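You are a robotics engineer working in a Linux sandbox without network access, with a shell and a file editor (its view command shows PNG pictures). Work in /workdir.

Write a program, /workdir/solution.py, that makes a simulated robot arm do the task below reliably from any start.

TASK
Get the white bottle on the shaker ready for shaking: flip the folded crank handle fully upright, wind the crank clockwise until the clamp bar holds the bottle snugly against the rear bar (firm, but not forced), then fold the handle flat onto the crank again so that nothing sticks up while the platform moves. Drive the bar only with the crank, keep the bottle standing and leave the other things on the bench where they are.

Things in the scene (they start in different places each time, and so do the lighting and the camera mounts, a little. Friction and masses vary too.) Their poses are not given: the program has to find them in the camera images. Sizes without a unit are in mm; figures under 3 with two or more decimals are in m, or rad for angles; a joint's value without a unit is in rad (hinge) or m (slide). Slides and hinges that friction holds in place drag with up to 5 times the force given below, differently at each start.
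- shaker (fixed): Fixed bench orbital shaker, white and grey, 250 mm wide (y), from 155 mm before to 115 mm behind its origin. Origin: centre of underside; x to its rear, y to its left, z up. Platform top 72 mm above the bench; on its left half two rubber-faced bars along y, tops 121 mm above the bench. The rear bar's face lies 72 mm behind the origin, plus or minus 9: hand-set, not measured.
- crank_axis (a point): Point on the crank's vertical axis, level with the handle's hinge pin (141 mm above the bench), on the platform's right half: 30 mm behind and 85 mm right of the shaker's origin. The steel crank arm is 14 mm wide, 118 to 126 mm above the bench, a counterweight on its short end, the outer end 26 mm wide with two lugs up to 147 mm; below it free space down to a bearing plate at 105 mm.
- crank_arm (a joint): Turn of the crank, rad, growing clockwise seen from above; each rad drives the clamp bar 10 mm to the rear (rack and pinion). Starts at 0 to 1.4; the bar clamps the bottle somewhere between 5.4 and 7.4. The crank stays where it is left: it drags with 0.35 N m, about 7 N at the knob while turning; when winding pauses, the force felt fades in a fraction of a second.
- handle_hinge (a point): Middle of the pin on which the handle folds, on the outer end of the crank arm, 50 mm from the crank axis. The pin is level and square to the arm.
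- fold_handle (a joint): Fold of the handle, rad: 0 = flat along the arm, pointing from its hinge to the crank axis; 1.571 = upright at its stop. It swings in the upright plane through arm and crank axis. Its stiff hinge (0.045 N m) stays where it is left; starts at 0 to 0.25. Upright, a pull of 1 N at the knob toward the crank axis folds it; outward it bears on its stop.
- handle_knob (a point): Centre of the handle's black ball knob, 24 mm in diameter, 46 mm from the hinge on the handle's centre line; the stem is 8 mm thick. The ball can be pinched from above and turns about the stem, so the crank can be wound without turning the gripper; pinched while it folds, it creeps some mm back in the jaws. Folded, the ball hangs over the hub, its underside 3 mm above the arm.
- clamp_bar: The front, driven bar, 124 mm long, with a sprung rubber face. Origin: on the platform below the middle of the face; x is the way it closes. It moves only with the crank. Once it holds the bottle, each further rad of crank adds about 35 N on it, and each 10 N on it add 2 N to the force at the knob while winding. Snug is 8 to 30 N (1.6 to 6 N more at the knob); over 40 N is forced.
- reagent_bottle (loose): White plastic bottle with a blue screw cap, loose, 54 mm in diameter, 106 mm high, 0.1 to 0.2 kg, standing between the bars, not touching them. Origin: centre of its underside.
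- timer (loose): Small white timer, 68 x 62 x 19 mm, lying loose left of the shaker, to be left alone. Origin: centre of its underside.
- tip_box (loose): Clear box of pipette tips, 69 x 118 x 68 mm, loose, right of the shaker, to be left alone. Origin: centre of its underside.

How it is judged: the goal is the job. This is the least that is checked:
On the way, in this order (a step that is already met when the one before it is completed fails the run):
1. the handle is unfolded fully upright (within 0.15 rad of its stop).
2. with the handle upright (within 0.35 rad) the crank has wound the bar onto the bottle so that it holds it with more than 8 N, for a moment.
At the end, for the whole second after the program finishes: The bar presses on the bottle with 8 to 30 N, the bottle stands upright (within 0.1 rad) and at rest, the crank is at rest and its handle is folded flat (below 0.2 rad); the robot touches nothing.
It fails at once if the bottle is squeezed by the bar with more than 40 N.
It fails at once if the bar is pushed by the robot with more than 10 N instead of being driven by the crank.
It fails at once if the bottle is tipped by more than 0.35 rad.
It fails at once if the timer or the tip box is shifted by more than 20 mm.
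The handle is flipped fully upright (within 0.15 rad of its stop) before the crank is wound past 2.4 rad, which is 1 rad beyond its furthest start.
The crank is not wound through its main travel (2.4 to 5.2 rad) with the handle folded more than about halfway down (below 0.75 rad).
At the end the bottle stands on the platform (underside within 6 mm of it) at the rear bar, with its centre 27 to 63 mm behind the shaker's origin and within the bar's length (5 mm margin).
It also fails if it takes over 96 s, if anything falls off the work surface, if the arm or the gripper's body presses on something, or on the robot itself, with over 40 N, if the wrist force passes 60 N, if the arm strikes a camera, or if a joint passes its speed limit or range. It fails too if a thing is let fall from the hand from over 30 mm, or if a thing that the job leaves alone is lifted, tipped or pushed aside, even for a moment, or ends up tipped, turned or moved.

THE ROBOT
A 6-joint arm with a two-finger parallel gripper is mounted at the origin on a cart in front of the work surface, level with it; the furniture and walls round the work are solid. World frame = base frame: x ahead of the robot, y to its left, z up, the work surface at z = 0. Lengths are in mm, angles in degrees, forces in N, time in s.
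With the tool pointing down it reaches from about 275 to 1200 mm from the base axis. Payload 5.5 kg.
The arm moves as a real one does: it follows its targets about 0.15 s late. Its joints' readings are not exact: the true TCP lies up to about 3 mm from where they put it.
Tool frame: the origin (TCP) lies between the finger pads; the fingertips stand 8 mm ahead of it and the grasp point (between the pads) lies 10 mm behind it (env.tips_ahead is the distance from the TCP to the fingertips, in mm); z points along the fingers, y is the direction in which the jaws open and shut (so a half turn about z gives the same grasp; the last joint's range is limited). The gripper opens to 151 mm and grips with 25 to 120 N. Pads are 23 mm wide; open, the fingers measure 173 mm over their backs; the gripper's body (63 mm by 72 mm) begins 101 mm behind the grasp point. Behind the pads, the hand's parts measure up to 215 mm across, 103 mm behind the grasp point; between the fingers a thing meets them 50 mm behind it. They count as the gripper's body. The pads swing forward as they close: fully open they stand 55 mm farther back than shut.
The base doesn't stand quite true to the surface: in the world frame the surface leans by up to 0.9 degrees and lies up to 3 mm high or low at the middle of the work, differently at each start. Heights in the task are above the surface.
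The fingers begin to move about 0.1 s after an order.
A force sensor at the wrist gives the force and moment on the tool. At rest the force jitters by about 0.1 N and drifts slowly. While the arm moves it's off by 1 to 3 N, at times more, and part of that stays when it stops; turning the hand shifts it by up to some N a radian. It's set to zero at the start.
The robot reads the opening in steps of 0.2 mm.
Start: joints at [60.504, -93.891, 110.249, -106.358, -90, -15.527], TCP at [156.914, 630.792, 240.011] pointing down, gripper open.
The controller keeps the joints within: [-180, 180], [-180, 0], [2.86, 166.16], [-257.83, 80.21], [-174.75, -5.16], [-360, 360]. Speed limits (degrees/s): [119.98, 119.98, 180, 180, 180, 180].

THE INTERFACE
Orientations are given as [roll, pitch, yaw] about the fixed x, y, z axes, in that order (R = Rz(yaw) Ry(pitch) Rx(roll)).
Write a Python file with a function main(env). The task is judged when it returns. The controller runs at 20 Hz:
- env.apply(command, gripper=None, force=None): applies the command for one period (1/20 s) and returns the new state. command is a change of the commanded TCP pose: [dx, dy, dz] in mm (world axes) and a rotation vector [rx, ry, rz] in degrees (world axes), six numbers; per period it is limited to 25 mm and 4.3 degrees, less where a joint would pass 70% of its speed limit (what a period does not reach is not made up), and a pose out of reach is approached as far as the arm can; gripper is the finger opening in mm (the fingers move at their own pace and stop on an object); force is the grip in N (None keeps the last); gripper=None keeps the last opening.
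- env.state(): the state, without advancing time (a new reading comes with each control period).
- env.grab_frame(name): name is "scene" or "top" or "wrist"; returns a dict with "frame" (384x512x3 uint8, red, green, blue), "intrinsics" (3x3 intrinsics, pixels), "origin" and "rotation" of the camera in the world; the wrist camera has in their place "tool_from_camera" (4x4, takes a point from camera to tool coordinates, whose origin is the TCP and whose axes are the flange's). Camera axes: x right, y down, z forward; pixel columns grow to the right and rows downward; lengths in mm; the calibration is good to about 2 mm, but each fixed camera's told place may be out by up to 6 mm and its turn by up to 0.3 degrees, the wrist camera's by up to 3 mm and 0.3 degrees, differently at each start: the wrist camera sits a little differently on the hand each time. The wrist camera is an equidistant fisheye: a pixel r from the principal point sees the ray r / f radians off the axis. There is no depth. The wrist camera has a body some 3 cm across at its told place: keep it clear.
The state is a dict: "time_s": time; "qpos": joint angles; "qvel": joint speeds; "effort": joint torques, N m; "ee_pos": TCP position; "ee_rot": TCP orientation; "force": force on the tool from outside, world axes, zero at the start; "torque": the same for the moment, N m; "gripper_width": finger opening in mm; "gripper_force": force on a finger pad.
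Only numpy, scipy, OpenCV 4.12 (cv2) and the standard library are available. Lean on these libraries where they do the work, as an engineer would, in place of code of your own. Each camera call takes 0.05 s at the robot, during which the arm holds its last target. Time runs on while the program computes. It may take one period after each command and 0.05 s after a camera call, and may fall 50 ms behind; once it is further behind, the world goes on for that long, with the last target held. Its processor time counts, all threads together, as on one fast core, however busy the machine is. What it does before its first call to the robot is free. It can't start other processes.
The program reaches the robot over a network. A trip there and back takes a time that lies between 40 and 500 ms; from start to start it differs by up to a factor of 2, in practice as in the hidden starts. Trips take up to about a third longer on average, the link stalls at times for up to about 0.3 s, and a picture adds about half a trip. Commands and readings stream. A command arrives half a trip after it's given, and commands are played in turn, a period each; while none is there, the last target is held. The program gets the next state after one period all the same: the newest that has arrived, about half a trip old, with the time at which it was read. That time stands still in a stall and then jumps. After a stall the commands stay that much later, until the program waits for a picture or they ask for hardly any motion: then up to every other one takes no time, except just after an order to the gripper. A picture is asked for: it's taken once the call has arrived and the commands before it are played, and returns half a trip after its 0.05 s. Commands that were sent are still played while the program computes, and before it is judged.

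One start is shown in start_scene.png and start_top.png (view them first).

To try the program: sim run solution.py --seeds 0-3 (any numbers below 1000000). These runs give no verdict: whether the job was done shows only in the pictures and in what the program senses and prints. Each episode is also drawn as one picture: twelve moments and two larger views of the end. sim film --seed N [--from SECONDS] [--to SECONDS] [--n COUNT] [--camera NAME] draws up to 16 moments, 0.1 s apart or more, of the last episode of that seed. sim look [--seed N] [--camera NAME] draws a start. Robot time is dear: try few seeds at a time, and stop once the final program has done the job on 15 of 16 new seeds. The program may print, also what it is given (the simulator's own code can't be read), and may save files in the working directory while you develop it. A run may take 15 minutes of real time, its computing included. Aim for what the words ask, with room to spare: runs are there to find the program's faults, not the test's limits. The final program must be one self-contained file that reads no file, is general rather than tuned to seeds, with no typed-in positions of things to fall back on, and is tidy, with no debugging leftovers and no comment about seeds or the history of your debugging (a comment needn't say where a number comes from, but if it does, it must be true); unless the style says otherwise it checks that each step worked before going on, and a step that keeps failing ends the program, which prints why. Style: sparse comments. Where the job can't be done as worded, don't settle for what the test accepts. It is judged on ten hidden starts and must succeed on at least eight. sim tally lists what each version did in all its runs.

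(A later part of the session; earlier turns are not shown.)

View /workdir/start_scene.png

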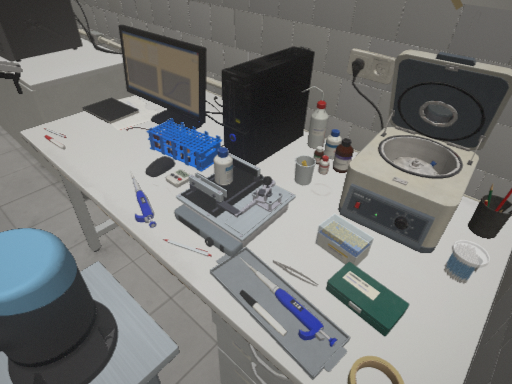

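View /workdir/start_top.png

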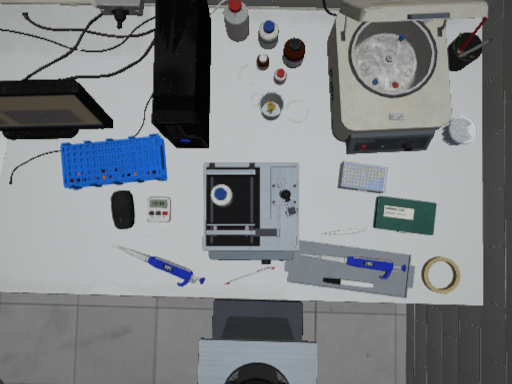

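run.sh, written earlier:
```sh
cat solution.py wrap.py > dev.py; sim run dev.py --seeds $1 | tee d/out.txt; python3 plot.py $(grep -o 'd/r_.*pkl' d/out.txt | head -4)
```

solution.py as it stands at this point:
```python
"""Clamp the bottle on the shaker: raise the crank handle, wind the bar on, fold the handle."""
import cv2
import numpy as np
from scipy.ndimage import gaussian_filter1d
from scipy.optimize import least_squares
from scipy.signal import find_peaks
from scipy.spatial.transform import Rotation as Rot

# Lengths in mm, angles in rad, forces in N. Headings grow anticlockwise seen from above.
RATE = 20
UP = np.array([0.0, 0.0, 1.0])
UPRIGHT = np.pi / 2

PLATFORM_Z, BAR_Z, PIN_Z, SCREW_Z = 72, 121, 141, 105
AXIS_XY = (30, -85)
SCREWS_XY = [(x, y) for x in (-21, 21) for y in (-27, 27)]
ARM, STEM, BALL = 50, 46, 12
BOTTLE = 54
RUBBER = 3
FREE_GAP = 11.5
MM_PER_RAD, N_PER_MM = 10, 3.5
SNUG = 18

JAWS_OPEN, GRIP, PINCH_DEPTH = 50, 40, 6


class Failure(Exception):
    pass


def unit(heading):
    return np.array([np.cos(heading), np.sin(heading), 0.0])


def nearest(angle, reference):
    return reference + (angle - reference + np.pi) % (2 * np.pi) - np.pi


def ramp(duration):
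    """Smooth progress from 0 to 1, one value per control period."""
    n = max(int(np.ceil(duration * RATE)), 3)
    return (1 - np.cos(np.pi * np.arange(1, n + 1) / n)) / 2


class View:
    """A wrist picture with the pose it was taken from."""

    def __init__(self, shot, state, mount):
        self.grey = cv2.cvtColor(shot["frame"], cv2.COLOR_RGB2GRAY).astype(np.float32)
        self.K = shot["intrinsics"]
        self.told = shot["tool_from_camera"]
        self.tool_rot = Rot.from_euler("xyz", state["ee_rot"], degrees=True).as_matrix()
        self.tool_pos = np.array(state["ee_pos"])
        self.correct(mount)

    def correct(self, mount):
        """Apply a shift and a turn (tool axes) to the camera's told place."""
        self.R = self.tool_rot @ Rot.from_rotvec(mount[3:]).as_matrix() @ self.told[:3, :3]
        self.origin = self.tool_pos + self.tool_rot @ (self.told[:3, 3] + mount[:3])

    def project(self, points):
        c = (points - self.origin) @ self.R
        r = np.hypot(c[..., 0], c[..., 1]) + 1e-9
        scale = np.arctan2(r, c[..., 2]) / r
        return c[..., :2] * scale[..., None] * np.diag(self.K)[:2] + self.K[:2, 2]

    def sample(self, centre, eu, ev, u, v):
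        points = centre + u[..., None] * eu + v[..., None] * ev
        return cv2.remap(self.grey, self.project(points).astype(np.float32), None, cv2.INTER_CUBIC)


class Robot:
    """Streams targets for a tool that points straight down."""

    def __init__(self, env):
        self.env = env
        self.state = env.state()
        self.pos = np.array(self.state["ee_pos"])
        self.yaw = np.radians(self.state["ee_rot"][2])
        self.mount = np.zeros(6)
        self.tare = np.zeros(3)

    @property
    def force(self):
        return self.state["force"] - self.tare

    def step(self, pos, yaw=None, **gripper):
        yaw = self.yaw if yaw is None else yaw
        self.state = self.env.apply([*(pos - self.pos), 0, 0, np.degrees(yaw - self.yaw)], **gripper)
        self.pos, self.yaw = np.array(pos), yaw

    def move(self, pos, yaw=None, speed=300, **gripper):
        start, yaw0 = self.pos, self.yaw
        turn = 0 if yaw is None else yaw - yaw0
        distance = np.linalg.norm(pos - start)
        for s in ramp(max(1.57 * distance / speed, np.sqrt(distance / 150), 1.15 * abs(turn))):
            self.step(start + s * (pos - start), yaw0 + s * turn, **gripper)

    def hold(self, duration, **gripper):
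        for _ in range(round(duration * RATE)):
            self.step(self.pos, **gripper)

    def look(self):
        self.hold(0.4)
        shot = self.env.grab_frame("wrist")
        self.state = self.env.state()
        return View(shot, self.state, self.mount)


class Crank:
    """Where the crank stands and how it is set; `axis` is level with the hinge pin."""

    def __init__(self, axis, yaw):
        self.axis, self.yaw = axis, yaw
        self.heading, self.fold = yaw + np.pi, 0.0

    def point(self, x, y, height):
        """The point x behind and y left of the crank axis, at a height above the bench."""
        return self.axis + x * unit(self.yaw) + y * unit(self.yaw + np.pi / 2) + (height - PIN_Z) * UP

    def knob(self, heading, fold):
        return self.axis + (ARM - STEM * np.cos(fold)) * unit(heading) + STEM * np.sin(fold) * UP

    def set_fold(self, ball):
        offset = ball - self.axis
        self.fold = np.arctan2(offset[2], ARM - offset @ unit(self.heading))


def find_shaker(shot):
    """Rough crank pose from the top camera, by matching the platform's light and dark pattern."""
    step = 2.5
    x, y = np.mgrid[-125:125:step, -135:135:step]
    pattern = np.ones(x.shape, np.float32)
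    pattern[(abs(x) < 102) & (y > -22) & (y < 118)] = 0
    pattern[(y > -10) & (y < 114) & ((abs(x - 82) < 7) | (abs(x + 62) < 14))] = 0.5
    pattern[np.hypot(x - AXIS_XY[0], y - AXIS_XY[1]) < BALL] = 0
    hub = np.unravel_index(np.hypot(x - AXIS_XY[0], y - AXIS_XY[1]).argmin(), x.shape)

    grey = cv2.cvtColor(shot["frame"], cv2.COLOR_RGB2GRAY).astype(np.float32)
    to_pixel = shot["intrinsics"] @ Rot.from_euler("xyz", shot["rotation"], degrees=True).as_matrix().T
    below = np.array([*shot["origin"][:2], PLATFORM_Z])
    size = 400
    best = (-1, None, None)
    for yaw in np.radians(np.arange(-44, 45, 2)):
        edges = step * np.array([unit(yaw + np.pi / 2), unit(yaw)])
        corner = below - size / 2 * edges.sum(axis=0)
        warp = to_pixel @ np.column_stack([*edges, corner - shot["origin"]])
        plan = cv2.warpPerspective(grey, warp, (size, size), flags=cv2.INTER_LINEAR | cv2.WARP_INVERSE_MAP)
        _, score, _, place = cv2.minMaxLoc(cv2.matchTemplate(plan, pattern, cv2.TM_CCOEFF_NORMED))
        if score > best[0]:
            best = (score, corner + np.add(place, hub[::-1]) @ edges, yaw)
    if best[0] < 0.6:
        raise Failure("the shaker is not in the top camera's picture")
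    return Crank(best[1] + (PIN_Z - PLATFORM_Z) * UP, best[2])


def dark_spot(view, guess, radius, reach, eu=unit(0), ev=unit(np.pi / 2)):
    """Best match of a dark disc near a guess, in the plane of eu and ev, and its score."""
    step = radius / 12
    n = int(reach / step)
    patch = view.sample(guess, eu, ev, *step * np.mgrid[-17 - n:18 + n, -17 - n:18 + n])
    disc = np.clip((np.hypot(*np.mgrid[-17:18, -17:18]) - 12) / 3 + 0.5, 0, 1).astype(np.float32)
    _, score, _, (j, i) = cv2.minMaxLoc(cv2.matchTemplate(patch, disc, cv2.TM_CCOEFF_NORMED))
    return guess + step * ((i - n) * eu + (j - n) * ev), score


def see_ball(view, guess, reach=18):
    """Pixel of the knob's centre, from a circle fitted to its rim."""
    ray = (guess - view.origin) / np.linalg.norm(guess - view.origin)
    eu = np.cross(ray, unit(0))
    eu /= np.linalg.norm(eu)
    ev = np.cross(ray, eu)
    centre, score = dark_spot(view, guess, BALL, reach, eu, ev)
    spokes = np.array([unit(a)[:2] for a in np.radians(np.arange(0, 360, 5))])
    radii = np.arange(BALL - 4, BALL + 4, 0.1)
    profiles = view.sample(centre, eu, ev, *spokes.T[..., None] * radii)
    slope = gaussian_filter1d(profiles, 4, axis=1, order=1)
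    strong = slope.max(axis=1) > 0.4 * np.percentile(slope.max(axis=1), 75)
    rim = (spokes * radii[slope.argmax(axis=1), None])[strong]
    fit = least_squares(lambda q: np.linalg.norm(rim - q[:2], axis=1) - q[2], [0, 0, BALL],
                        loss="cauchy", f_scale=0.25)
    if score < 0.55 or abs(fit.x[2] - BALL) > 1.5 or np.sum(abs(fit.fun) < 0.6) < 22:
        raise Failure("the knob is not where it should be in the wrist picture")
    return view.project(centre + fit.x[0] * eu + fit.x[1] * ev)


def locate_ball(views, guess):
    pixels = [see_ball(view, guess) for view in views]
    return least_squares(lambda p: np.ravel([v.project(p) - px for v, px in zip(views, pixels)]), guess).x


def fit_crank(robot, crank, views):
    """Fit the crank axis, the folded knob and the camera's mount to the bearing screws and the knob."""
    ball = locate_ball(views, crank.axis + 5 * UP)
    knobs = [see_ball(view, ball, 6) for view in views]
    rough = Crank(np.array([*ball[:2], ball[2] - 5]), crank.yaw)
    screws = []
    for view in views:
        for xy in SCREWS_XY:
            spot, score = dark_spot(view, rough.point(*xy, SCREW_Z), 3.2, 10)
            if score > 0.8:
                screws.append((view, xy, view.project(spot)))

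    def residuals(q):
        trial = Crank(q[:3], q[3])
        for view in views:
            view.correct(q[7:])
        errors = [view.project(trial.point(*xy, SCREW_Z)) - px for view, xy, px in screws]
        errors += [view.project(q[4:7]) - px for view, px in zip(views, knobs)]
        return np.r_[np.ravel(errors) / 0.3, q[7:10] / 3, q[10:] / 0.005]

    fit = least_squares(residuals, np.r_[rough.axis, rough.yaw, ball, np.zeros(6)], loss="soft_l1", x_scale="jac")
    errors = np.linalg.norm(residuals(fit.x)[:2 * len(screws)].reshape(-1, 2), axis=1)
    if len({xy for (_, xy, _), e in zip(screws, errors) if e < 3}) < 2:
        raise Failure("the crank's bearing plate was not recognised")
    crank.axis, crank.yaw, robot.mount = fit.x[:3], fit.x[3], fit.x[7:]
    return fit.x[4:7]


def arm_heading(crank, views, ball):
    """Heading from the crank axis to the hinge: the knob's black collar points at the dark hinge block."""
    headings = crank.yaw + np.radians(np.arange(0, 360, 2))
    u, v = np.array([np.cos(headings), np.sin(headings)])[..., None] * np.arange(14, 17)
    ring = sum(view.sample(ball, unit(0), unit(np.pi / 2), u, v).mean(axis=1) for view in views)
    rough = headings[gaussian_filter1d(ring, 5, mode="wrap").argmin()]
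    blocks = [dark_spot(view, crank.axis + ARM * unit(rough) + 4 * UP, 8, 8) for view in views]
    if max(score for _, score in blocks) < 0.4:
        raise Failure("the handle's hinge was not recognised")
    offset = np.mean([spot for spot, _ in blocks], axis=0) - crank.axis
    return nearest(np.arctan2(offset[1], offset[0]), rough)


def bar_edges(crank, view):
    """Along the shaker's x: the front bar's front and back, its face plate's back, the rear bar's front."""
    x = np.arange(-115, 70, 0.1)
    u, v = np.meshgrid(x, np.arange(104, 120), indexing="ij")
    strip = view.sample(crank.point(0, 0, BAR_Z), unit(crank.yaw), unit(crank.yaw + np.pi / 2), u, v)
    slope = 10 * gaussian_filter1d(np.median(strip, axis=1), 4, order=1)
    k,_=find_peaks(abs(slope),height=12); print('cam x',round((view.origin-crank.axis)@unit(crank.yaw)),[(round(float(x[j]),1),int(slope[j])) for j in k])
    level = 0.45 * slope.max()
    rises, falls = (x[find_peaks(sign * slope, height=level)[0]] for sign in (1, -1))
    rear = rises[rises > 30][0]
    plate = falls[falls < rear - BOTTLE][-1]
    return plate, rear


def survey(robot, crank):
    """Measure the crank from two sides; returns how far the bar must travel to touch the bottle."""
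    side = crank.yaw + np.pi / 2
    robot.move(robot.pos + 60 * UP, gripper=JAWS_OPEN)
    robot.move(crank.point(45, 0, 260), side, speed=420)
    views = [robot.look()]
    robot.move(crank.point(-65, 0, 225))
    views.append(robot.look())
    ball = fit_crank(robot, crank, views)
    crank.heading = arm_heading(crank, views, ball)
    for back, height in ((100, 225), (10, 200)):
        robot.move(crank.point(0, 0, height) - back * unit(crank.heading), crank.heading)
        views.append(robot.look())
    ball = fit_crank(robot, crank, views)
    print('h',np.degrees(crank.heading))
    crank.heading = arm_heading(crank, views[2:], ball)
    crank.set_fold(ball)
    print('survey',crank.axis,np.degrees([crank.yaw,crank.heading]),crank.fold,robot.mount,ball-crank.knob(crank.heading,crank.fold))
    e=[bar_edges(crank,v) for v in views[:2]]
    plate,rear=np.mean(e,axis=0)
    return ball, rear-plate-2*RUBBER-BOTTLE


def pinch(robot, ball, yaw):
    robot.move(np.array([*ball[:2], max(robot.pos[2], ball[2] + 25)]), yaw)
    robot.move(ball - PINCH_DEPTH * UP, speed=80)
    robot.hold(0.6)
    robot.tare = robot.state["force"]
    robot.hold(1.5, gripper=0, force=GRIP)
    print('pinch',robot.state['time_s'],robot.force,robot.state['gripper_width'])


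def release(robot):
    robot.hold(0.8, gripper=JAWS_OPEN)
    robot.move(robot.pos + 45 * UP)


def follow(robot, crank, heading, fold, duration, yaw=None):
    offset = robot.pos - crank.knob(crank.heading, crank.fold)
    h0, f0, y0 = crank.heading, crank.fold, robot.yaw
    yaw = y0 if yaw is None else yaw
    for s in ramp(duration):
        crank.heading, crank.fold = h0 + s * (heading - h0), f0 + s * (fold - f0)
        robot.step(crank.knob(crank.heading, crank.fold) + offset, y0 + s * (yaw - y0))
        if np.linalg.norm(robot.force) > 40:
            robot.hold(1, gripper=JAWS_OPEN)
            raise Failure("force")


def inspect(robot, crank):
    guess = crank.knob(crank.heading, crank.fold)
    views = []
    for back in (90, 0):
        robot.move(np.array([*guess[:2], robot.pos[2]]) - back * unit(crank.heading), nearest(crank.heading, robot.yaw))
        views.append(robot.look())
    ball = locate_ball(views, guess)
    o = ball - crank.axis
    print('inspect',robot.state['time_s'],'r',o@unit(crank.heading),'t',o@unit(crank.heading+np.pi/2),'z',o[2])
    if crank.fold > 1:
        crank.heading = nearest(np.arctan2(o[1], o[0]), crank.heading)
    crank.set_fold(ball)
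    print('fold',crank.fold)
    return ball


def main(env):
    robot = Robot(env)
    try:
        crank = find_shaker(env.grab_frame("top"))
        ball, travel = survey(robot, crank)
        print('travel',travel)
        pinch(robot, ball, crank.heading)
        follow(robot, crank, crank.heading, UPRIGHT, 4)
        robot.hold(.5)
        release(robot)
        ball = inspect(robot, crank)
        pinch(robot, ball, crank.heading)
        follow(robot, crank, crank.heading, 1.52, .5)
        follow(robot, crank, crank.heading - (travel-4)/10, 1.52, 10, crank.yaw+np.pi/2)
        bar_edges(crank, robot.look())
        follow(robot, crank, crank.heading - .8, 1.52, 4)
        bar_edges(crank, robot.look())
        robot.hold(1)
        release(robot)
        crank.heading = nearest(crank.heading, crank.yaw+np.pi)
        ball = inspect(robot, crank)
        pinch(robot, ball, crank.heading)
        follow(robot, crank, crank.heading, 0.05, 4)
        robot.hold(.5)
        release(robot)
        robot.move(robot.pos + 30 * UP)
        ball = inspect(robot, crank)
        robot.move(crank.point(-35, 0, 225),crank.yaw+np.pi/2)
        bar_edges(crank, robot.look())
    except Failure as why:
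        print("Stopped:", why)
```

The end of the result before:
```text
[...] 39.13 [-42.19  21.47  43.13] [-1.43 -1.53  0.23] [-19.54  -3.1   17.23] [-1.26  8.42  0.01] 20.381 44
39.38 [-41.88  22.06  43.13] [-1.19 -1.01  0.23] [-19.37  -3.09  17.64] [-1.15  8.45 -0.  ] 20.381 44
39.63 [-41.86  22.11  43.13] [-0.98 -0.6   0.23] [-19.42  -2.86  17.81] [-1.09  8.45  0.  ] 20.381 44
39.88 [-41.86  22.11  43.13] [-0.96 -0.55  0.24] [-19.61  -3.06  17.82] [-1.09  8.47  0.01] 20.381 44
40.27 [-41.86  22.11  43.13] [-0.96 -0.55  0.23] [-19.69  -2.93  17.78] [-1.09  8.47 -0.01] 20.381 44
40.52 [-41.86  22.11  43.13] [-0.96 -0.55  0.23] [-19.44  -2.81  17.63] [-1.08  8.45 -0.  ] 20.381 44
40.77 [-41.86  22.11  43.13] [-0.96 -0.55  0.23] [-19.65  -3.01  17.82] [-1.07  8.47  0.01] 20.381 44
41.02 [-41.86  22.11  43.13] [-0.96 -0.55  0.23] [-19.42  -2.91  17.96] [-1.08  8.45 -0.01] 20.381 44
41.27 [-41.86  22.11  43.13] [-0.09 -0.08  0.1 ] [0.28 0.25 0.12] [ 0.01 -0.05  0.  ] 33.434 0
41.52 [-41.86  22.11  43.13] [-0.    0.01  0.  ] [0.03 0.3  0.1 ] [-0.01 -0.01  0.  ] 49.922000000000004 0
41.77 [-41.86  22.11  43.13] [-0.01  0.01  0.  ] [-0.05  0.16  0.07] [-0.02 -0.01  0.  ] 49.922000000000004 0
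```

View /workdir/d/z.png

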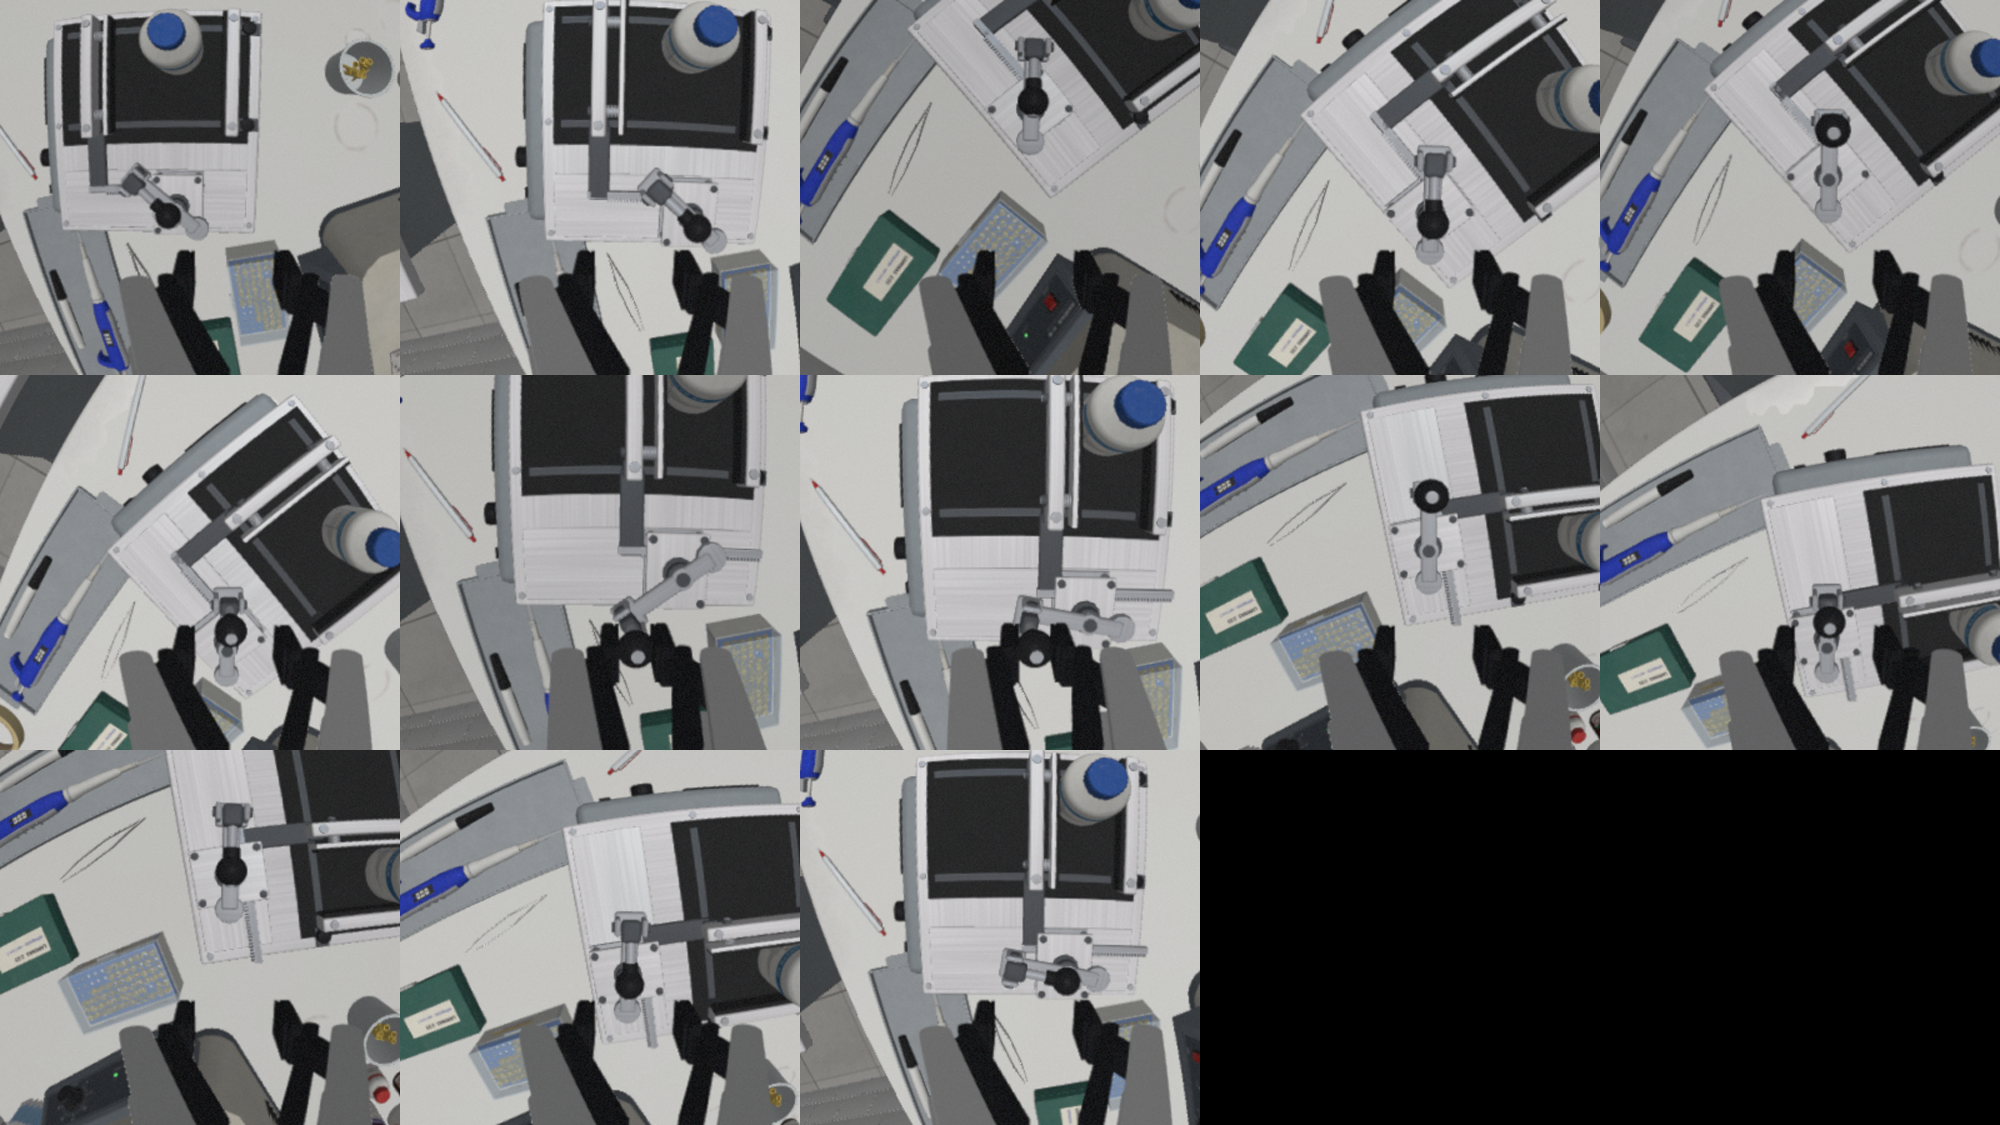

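```bash
cd /workdir; python3 -c "
import pickle,glob,cv2,numpy as np
o=pickle.load(open(glob.glob('d/p0*')[0],'rb'))
g=lambda a:(255*(a/255.)**.5).astype('u1')
a=o['top']['frame'][0:200,120:320];b=o['scene']['frame'][20:220,180:380]
cv2.imwrite('d/z.png',cv2.resize(g(np.hstack([a,b])[...,::-1]),None,fx=4,fy=4,interpolation=cv2.INTER_CUBIC))"
```

View /workdir/d/z.png

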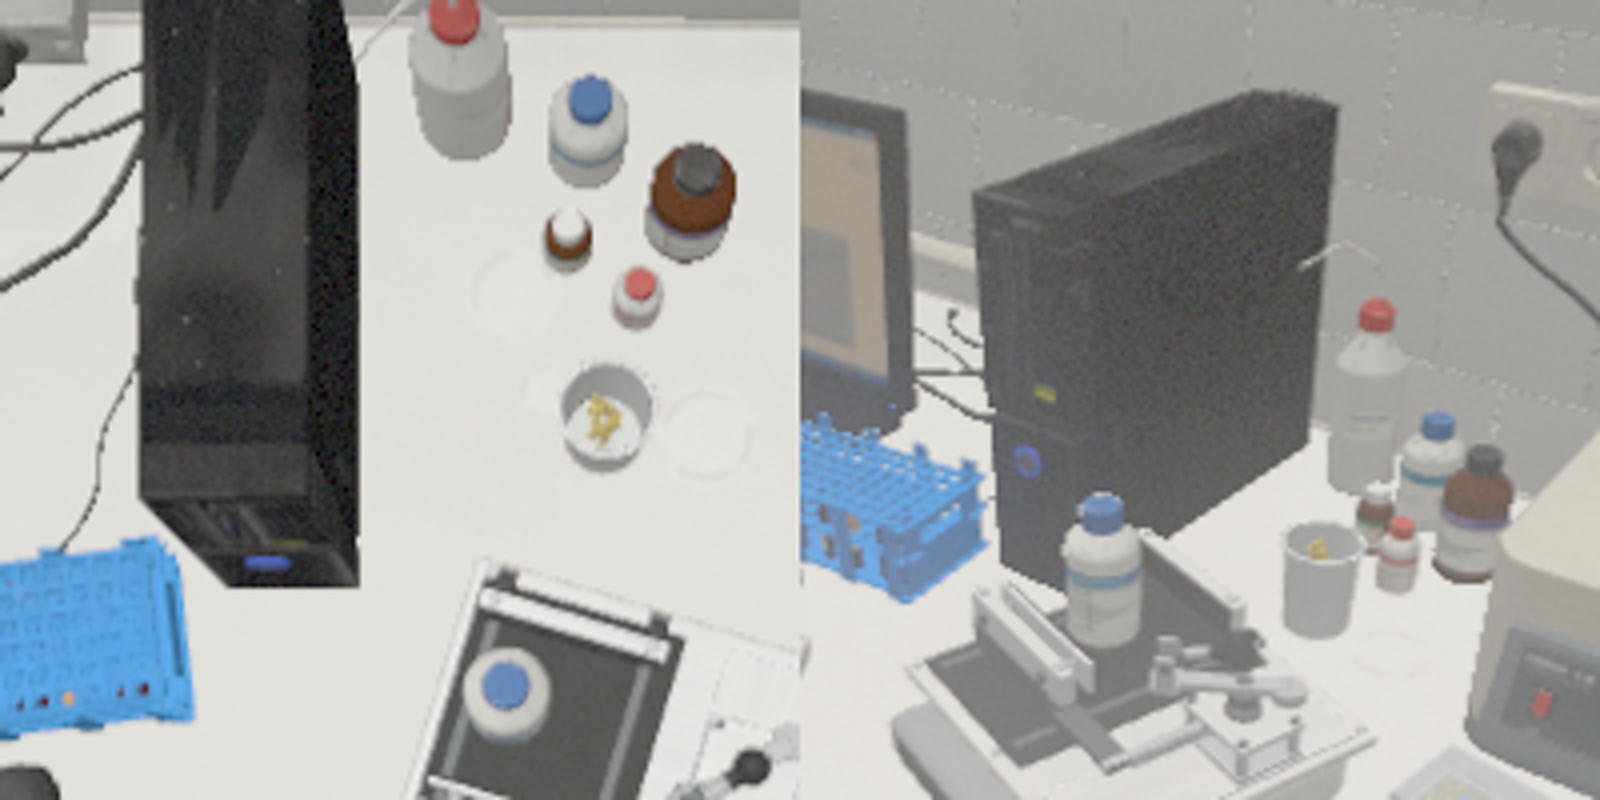

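```bash
cd /workdir; python3 - <<'E'
s=open('solution.py').read()
s=s[:s.index('def bar_edges')]
a=s.index('PLATFORM_Z, BAR_Z'); b=s.index('class Failure')
s=s[:a]+'''PLATFORM_Z, SCREW_Z, BAR_Z, PIN_Z = 72, 102, 121, 141
AXIS_XY = (30, -85)
SCREWS_XY = [(x, y) for x in (-21, 21) for y in (-27, 27)]
ARM, STEM, BALL = 50, 46, 12
BAR_WIDTH, PLATE_WIDTH = 12, 4
HELD_SPAN = 60.6  # bottle plus both rubber faces
FREE_SPRING = 15.2  # front bar's back edge to its face plate's back edge, unloaded
MM_PER_RAD, N_PER_MM = 10, 3.5
SNUG = 19

JAWS_OPEN, PINCH_DEPTH = 50, 6
SWING_GRIP, WIND_GRIP = 25, 40
GIVE = 0.035  # mm/s per N; low enough to stay stable over a slow link
OVERLOAD = 48
TRIES = 3


'''+s[b:]
s=s.replace('''        self.tare = np.zeros(3)

    @property
    def force(self):
        return self.state["force"] - self.tare
''','''        self.tare = np.zeros(3)
        self.holding = False
''')
s=s.replace('''    def set_fold(self, ball):
        offset = ball - self.axis
        self.fold = np.arctan2(offset[2], ARM - offset @ unit(self.heading))
''','''    def heading_at(self, point):
        offset = point - self.axis
        return nearest(np.arctan2(offset[1], offset[0]), self.heading)

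    def fold_at(self, point):
        offset = point - self.axis
        return np.arctan2(offset[2], ARM - offset @ unit(self.heading))
''')
s=s.replace('''    offset = np.mean([spot for spot, _ in blocks], axis=0) - crank.axis
    return nearest(np.arctan2(offset[1], offset[0]), rough)
''','''    return crank.heading_at(np.mean([spot for spot, _ in blocks], axis=0))
''')
s+='''def read_clamp(crank, view):
    """The room left beside the bottle and the compression of the sprung face, from the bars' top edges."""
    step = 0.1
    x = np.arange(-125, 70, step)
    u, v = np.meshgrid(x, np.arange(103, 115), indexing="ij")
    strip = view.sample(crank.point(0, 0, BAR_Z), unit(crank.yaw), unit(crank.yaw + np.pi / 2), u, v)
    slope = gaussian_filter1d(np.median(strip, axis=1), 4, order=1)
    level = 0.25 * slope.max()
    rises, falls = (x[find_peaks(sign * slope, height=level)[0]] for sign in (1, -1))

    def stripe(back, width):
        return slope[abs(x - back + width) < 1.5].max(initial=0) - np.interp(back, x, slope)

    rears = rises[rises > 30]
    pairs = [(bar, plate) for bar in falls for plate in falls if 5 < plate - bar < FREE_SPRING + 2 and plate < 5]
    if not len(rears) or not pairs:
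        raise Failure("the clamp bars were not recognised")
    bar, plate = max(pairs, key=lambda p: stripe(p[0], BAR_WIDTH) + stripe(p[1], PLATE_WIDTH))
    return rears[0] - plate - HELD_SPAN, FREE_SPRING - (plate - bar)


def survey(robot, crank):
    """Measure the crank from two sides; returns the knob and the room left beside the bottle."""
    robot.move(robot.pos + 60 * UP, gripper=JAWS_OPEN)
    robot.move(crank.point(35, 0, 250), crank.yaw + np.pi / 2, speed=420)
    views = [robot.look()]
    robot.move(crank.point(-65, 0, 225))
    views.append(robot.look())
    ball = fit_crank(robot, crank, views)
    crank.heading = arm_heading(crank, views, ball)
    for back, height in ((85, 225), (10, 200)):
        robot.move(crank.point(0, 0, height) - back * unit(crank.heading), crank.heading)
        views.append(robot.look())
    ball = fit_crank(robot, crank, views)
    crank.heading = arm_heading(crank, views[2:], ball)
    crank.fold = crank.fold_at(ball)
    rooms = [read_clamp(crank, view)[0] for view in views[:2]]
    if np.ptp(rooms) > 4:
        raise Failure("two pictures disagree on the distance between the bars")
    return ball, np.mean(rooms)


def inspect(robot, crank):
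    """Triangulate the knob from above and update the crank's setting; leaves the jaws square to the arm."""
    guess = crank.knob(crank.heading, crank.fold)
    yaw = nearest(crank.heading, crank.yaw + np.pi)
    views = []
    for back in (80, 10):
        robot.move(np.array([*guess[:2], robot.pos[2]]) - back * unit(yaw), yaw)
        views.append(robot.look())
    ball = locate_ball(views, guess)
    if ball[2] > crank.axis[2] + 0.8 * STEM:
        crank.heading = crank.heading_at(ball)
    crank.fold = crank.fold_at(ball)
    return ball


def pinch(robot, crank, ball, grip):
    robot.move(np.array([*ball[:2], ball[2] + 28]), nearest(crank.heading, robot.yaw))
    robot.move(ball - PINCH_DEPTH * UP, speed=80)
    robot.hold(0.3)
    robot.holding = True
    for _ in range(3 * RATE):
        robot.step(robot.pos, gripper=0, force=grip)
        if robot.state["gripper_width"] > JAWS_OPEN - 5:
            robot.tare = robot.state["force"]
        elif robot.state["gripper_force"] > 0.7 * grip:
            break
    if not BALL < robot.state["gripper_width"] < 2 * BALL + 4:
        raise Failure("the jaws did not close on the knob")


def release(robot, crank):
    robot.hold(0.6, gripper=JAWS_OPEN)
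    robot.holding = False
    clear = max(robot.pos[2] + 45, crank.point(0, 0, 215)[2])
    robot.move(np.array([*robot.pos[:2], clear]))


def guide(robot, crank, heading, fold, yaw, duration, excess):
    """Lead the pinched knob to a new setting, yielding to the part of the force that `excess` picks out."""
    start = np.array([crank.heading, crank.fold, robot.yaw])
    offset = robot.pos - crank.knob(crank.heading, crank.fold)
    read_at = robot.state["time_s"]
    for s in np.r_[ramp(duration), np.ones(6)]:
        crank.heading, crank.fold, turn = start + s * (np.array([heading, fold, yaw]) - start)
        robot.step(crank.knob(crank.heading, crank.fold) + offset, turn)
        state = robot.state
        force = state["force"] - robot.tare
        if np.linalg.norm(force) > OVERLOAD:
            raise Failure("the crank resists too much")
        if state["gripper_width"] < BALL:
            raise Failure("the knob slipped out of the jaws")
        if state["time_s"] > read_at:
            read_at = state["time_s"]
            offset += GIVE / RATE * excess(force, state["ee_pos"] + PINCH_DEPTH * UP)


def swing(robot, crank, fold):
    def excess(force, ball):
        now = crank.fold_at(ball)
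        path = np.sin(now) * unit(crank.heading) + np.cos(now) * UP
        return force - (force @ path) * path

    guide(robot, crank, crank.heading, fold, robot.yaw, 1 + 1.8 * abs(fold - crank.fold), excess)


def wind(robot, crank, travel):
    """Drive the bar by `travel`, leaning the handle on its stop and turning the camera to the bars."""
    def excess(force, ball):
        outward = unit(crank.heading_at(ball))
        return (force @ outward + 3) * outward + force[2] * UP

    turn = travel / MM_PER_RAD
    guide(robot, crank, crank.heading - turn, crank.fold, crank.yaw + np.pi / 2, 1.5 + 1.5 * abs(turn), excess)


def set_handle(robot, crank, ball, stop):
    """Swing the handle to one of its stops; returns the knob's new place."""
    for _ in range(TRIES):
        pinch(robot, crank, ball, SWING_GRIP)
        creep = 0.07 if stop == UPRIGHT else -0.02
        swing(robot, crank, stop + creep)
        release(robot, crank)
        ball = inspect(robot, crank)
        print(f"Handle at {crank.fold:.2f} rad.")
        if abs(crank.fold - stop) < 0.1:
            return ball
    raise Failure("the handle does not reach its stop")


def clamp(robot, crank, ball, room):
    """Wind to just short of the bottle, then on until the sprung face shows a snug hold."""
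    pinch(robot, crank, ball, WIND_GRIP)
    wind(robot, crank, room - 2)
    for _ in range(TRIES + 1):
        room, spring = read_clamp(crank, robot.look())
        print(f"Room {room:.1f} mm, spring {spring * N_PER_MM:.0f} N.")
        if abs(spring * N_PER_MM - SNUG) < 4:
            break
        if room < -3:
            raise Failure("the bottle is not between the bars")
        slack = max(room, 0) if spring < 1.5 else 0
        wind(robot, crank, min(slack + SNUG / N_PER_MM - spring, 9))
    else:
        raise Failure("the clamp does not settle at a snug hold")
    release(robot, crank)
    return inspect(robot, crank)


def confirm(robot, crank):
    robot.move(crank.point(-35, 0, 225), crank.yaw + np.pi / 2)
    room, spring = read_clamp(crank, robot.look())
    squeeze = spring * N_PER_MM
    if abs(room) > 2.5 or not 8 < squeeze < 30:
        raise Failure(f"the bottle is not held snugly after folding ({squeeze:.0f} N, {room:.1f} mm of room)")
    print(f"Done: the bottle is held with about {squeeze:.0f} N and the handle is folded.")


def main(env):
    robot = Robot(env)
    try:
        crank = find_shaker(env.grab_frame("top"))
        ball, room = survey(robot, crank)
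        ball = set_handle(robot, crank, ball, UPRIGHT)
        ball = clamp(robot, crank, ball, room)
        set_handle(robot, crank, ball, 0.0)
        confirm(robot, crank)
    except Failure as why:
        print("Stopped:", why)
        if robot.holding:
            release(robot, crank)
'''
open('solution.py','w').write(s)
w=open('wrap.py').read()
w=w.replace("def main(env):",'''_in=inspect
def inspect(r,c):
    h=c.heading; b=_in(r,c); o=b-c.axis
    print('   insp t=%.1f r=%.1f tan=%.1f z=%.1f dh=%.3f fold=%.3f'%(r.state['time_s'],o@unit(c.heading),o@unit(c.heading+np.pi/2),o[2],c.heading-h,c.fold)); return b
_su=survey
def survey(r,c):
    b,room=_su(r,c); print('   survey',c.axis,np.degrees([c.yaw,c.heading-c.yaw]),'fold %.2f'%c.fold,r.mount[:2],b-c.knob(c.heading,c.fold),'room %.1f'%room); return b,room
def main(env):''')
open('wrap.py','w').write(w)
E
sh run.sh 1-3
```

View /workdir/d/m.png

```text
seed 1: ran (54.69 s, 0.28 s of it while the program computed)
  peaks (forces smoothed over 0.04 s; joint_speed as a share of its limit): {'wrist_N': 12.71, 'joint_speed': 0.41}
  printed:
       survey [585.725 -18.229 140.115] [ 15.652 211.291] fold 0.19 [0.134 1.666] [ 0.426 -0.071  0.047] room 65.3
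       insp t=19.7 r=49.6 tan=-0.0 z=46.4 dh=0.024 fold=1.562
    Handle at 1.56 rad.
    Room 2.4 mm, spring 1 N.
    Room -0.6 mm, spring 16 N.
       insp t=41.4 r=49.4 tan=-0.0 z=48.0 dh=0.050 fold=1.559
       insp t=51.2 r=3.9 tan=0.2 z=2.6 dh=0.000 fold=0.056
    Handle at 0.06 rad.
    Done: the bottle is held with about 16 N and the handle is folded.
    d/r_1799226127615.pkl
seed 2: ran (53.43 s, 0.22 s of it while the program computed)
  peaks (forces smoothed over 0.04 s; joint_speed as a share of its limit): {'wrist_N': 14.01, 'joint_speed': 0.47}
  printed:
       survey [ 528.851 -107.551  138.954] [-14.098 161.651] fold 0.14 [ 0.971 -0.868] [-0.442 -0.38  -0.023] room 51.5
       insp t=19.3 r=50.0 tan=-0.0 z=45.9 dh=0.022 fold=1.571
    Handle at 1.57 rad.
    Room 2.8 mm, spring 1 N.
    Room -0.4 mm, spring 17 N.
       insp t=39.5 r=50.3 tan=-0.0 z=46.2 dh=0.058 fold=1.577
       insp t=49.4 r=4.2 tan=0.2 z=-0.7 dh=0.000 fold=-0.016
    Handle at -0.02 rad.
    Done: the bottle is held with about 16 N and the handle is folded.
    d/r_1799226121010.pkl
seed 3: ran (54.81 s, 0.29 s of it while the program computed)
  peaks (forces smoothed over 0.04 s; joint_speed as a share of its limit): {'wrist_N': 28.7, 'joint_speed': 0.46}
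  printed:
       survey [ 544.533 -107.126  139.441] [  3.015 204.579] fold 0.10 [-1.277 -0.414] [-0.949 -0.344 -0.1  ] room 66.9
       insp t=20.1 r=51.7 tan=0.0 z=45.2 dh=0.001 fold=1.609
    Handle at 1.61 rad.
    Room 3.0 mm, spring 1 N.
    Room -0.2 mm, spring 18 N.
       insp t=41.7 r=51.5 tan=-0.0 z=45.7 dh=0.050 fold=1.603
       insp t=51.6 r=4.6 tan=0.6 z=-0.6 dh=0.000 fold=-0.013
    Handle at -0.01 rad.
    Done: the bottle is held with about 18 N and the handle is folded.
    d/r_1799226120359.pkl
seed 1 drawn, picture: /workdir/pics/film_7_1.png
seed 2 drawn, picture: /workdir/pics/film_7_2.png
seed 3 drawn, picture: /workdir/pics/film_7_3.png
3 run
```

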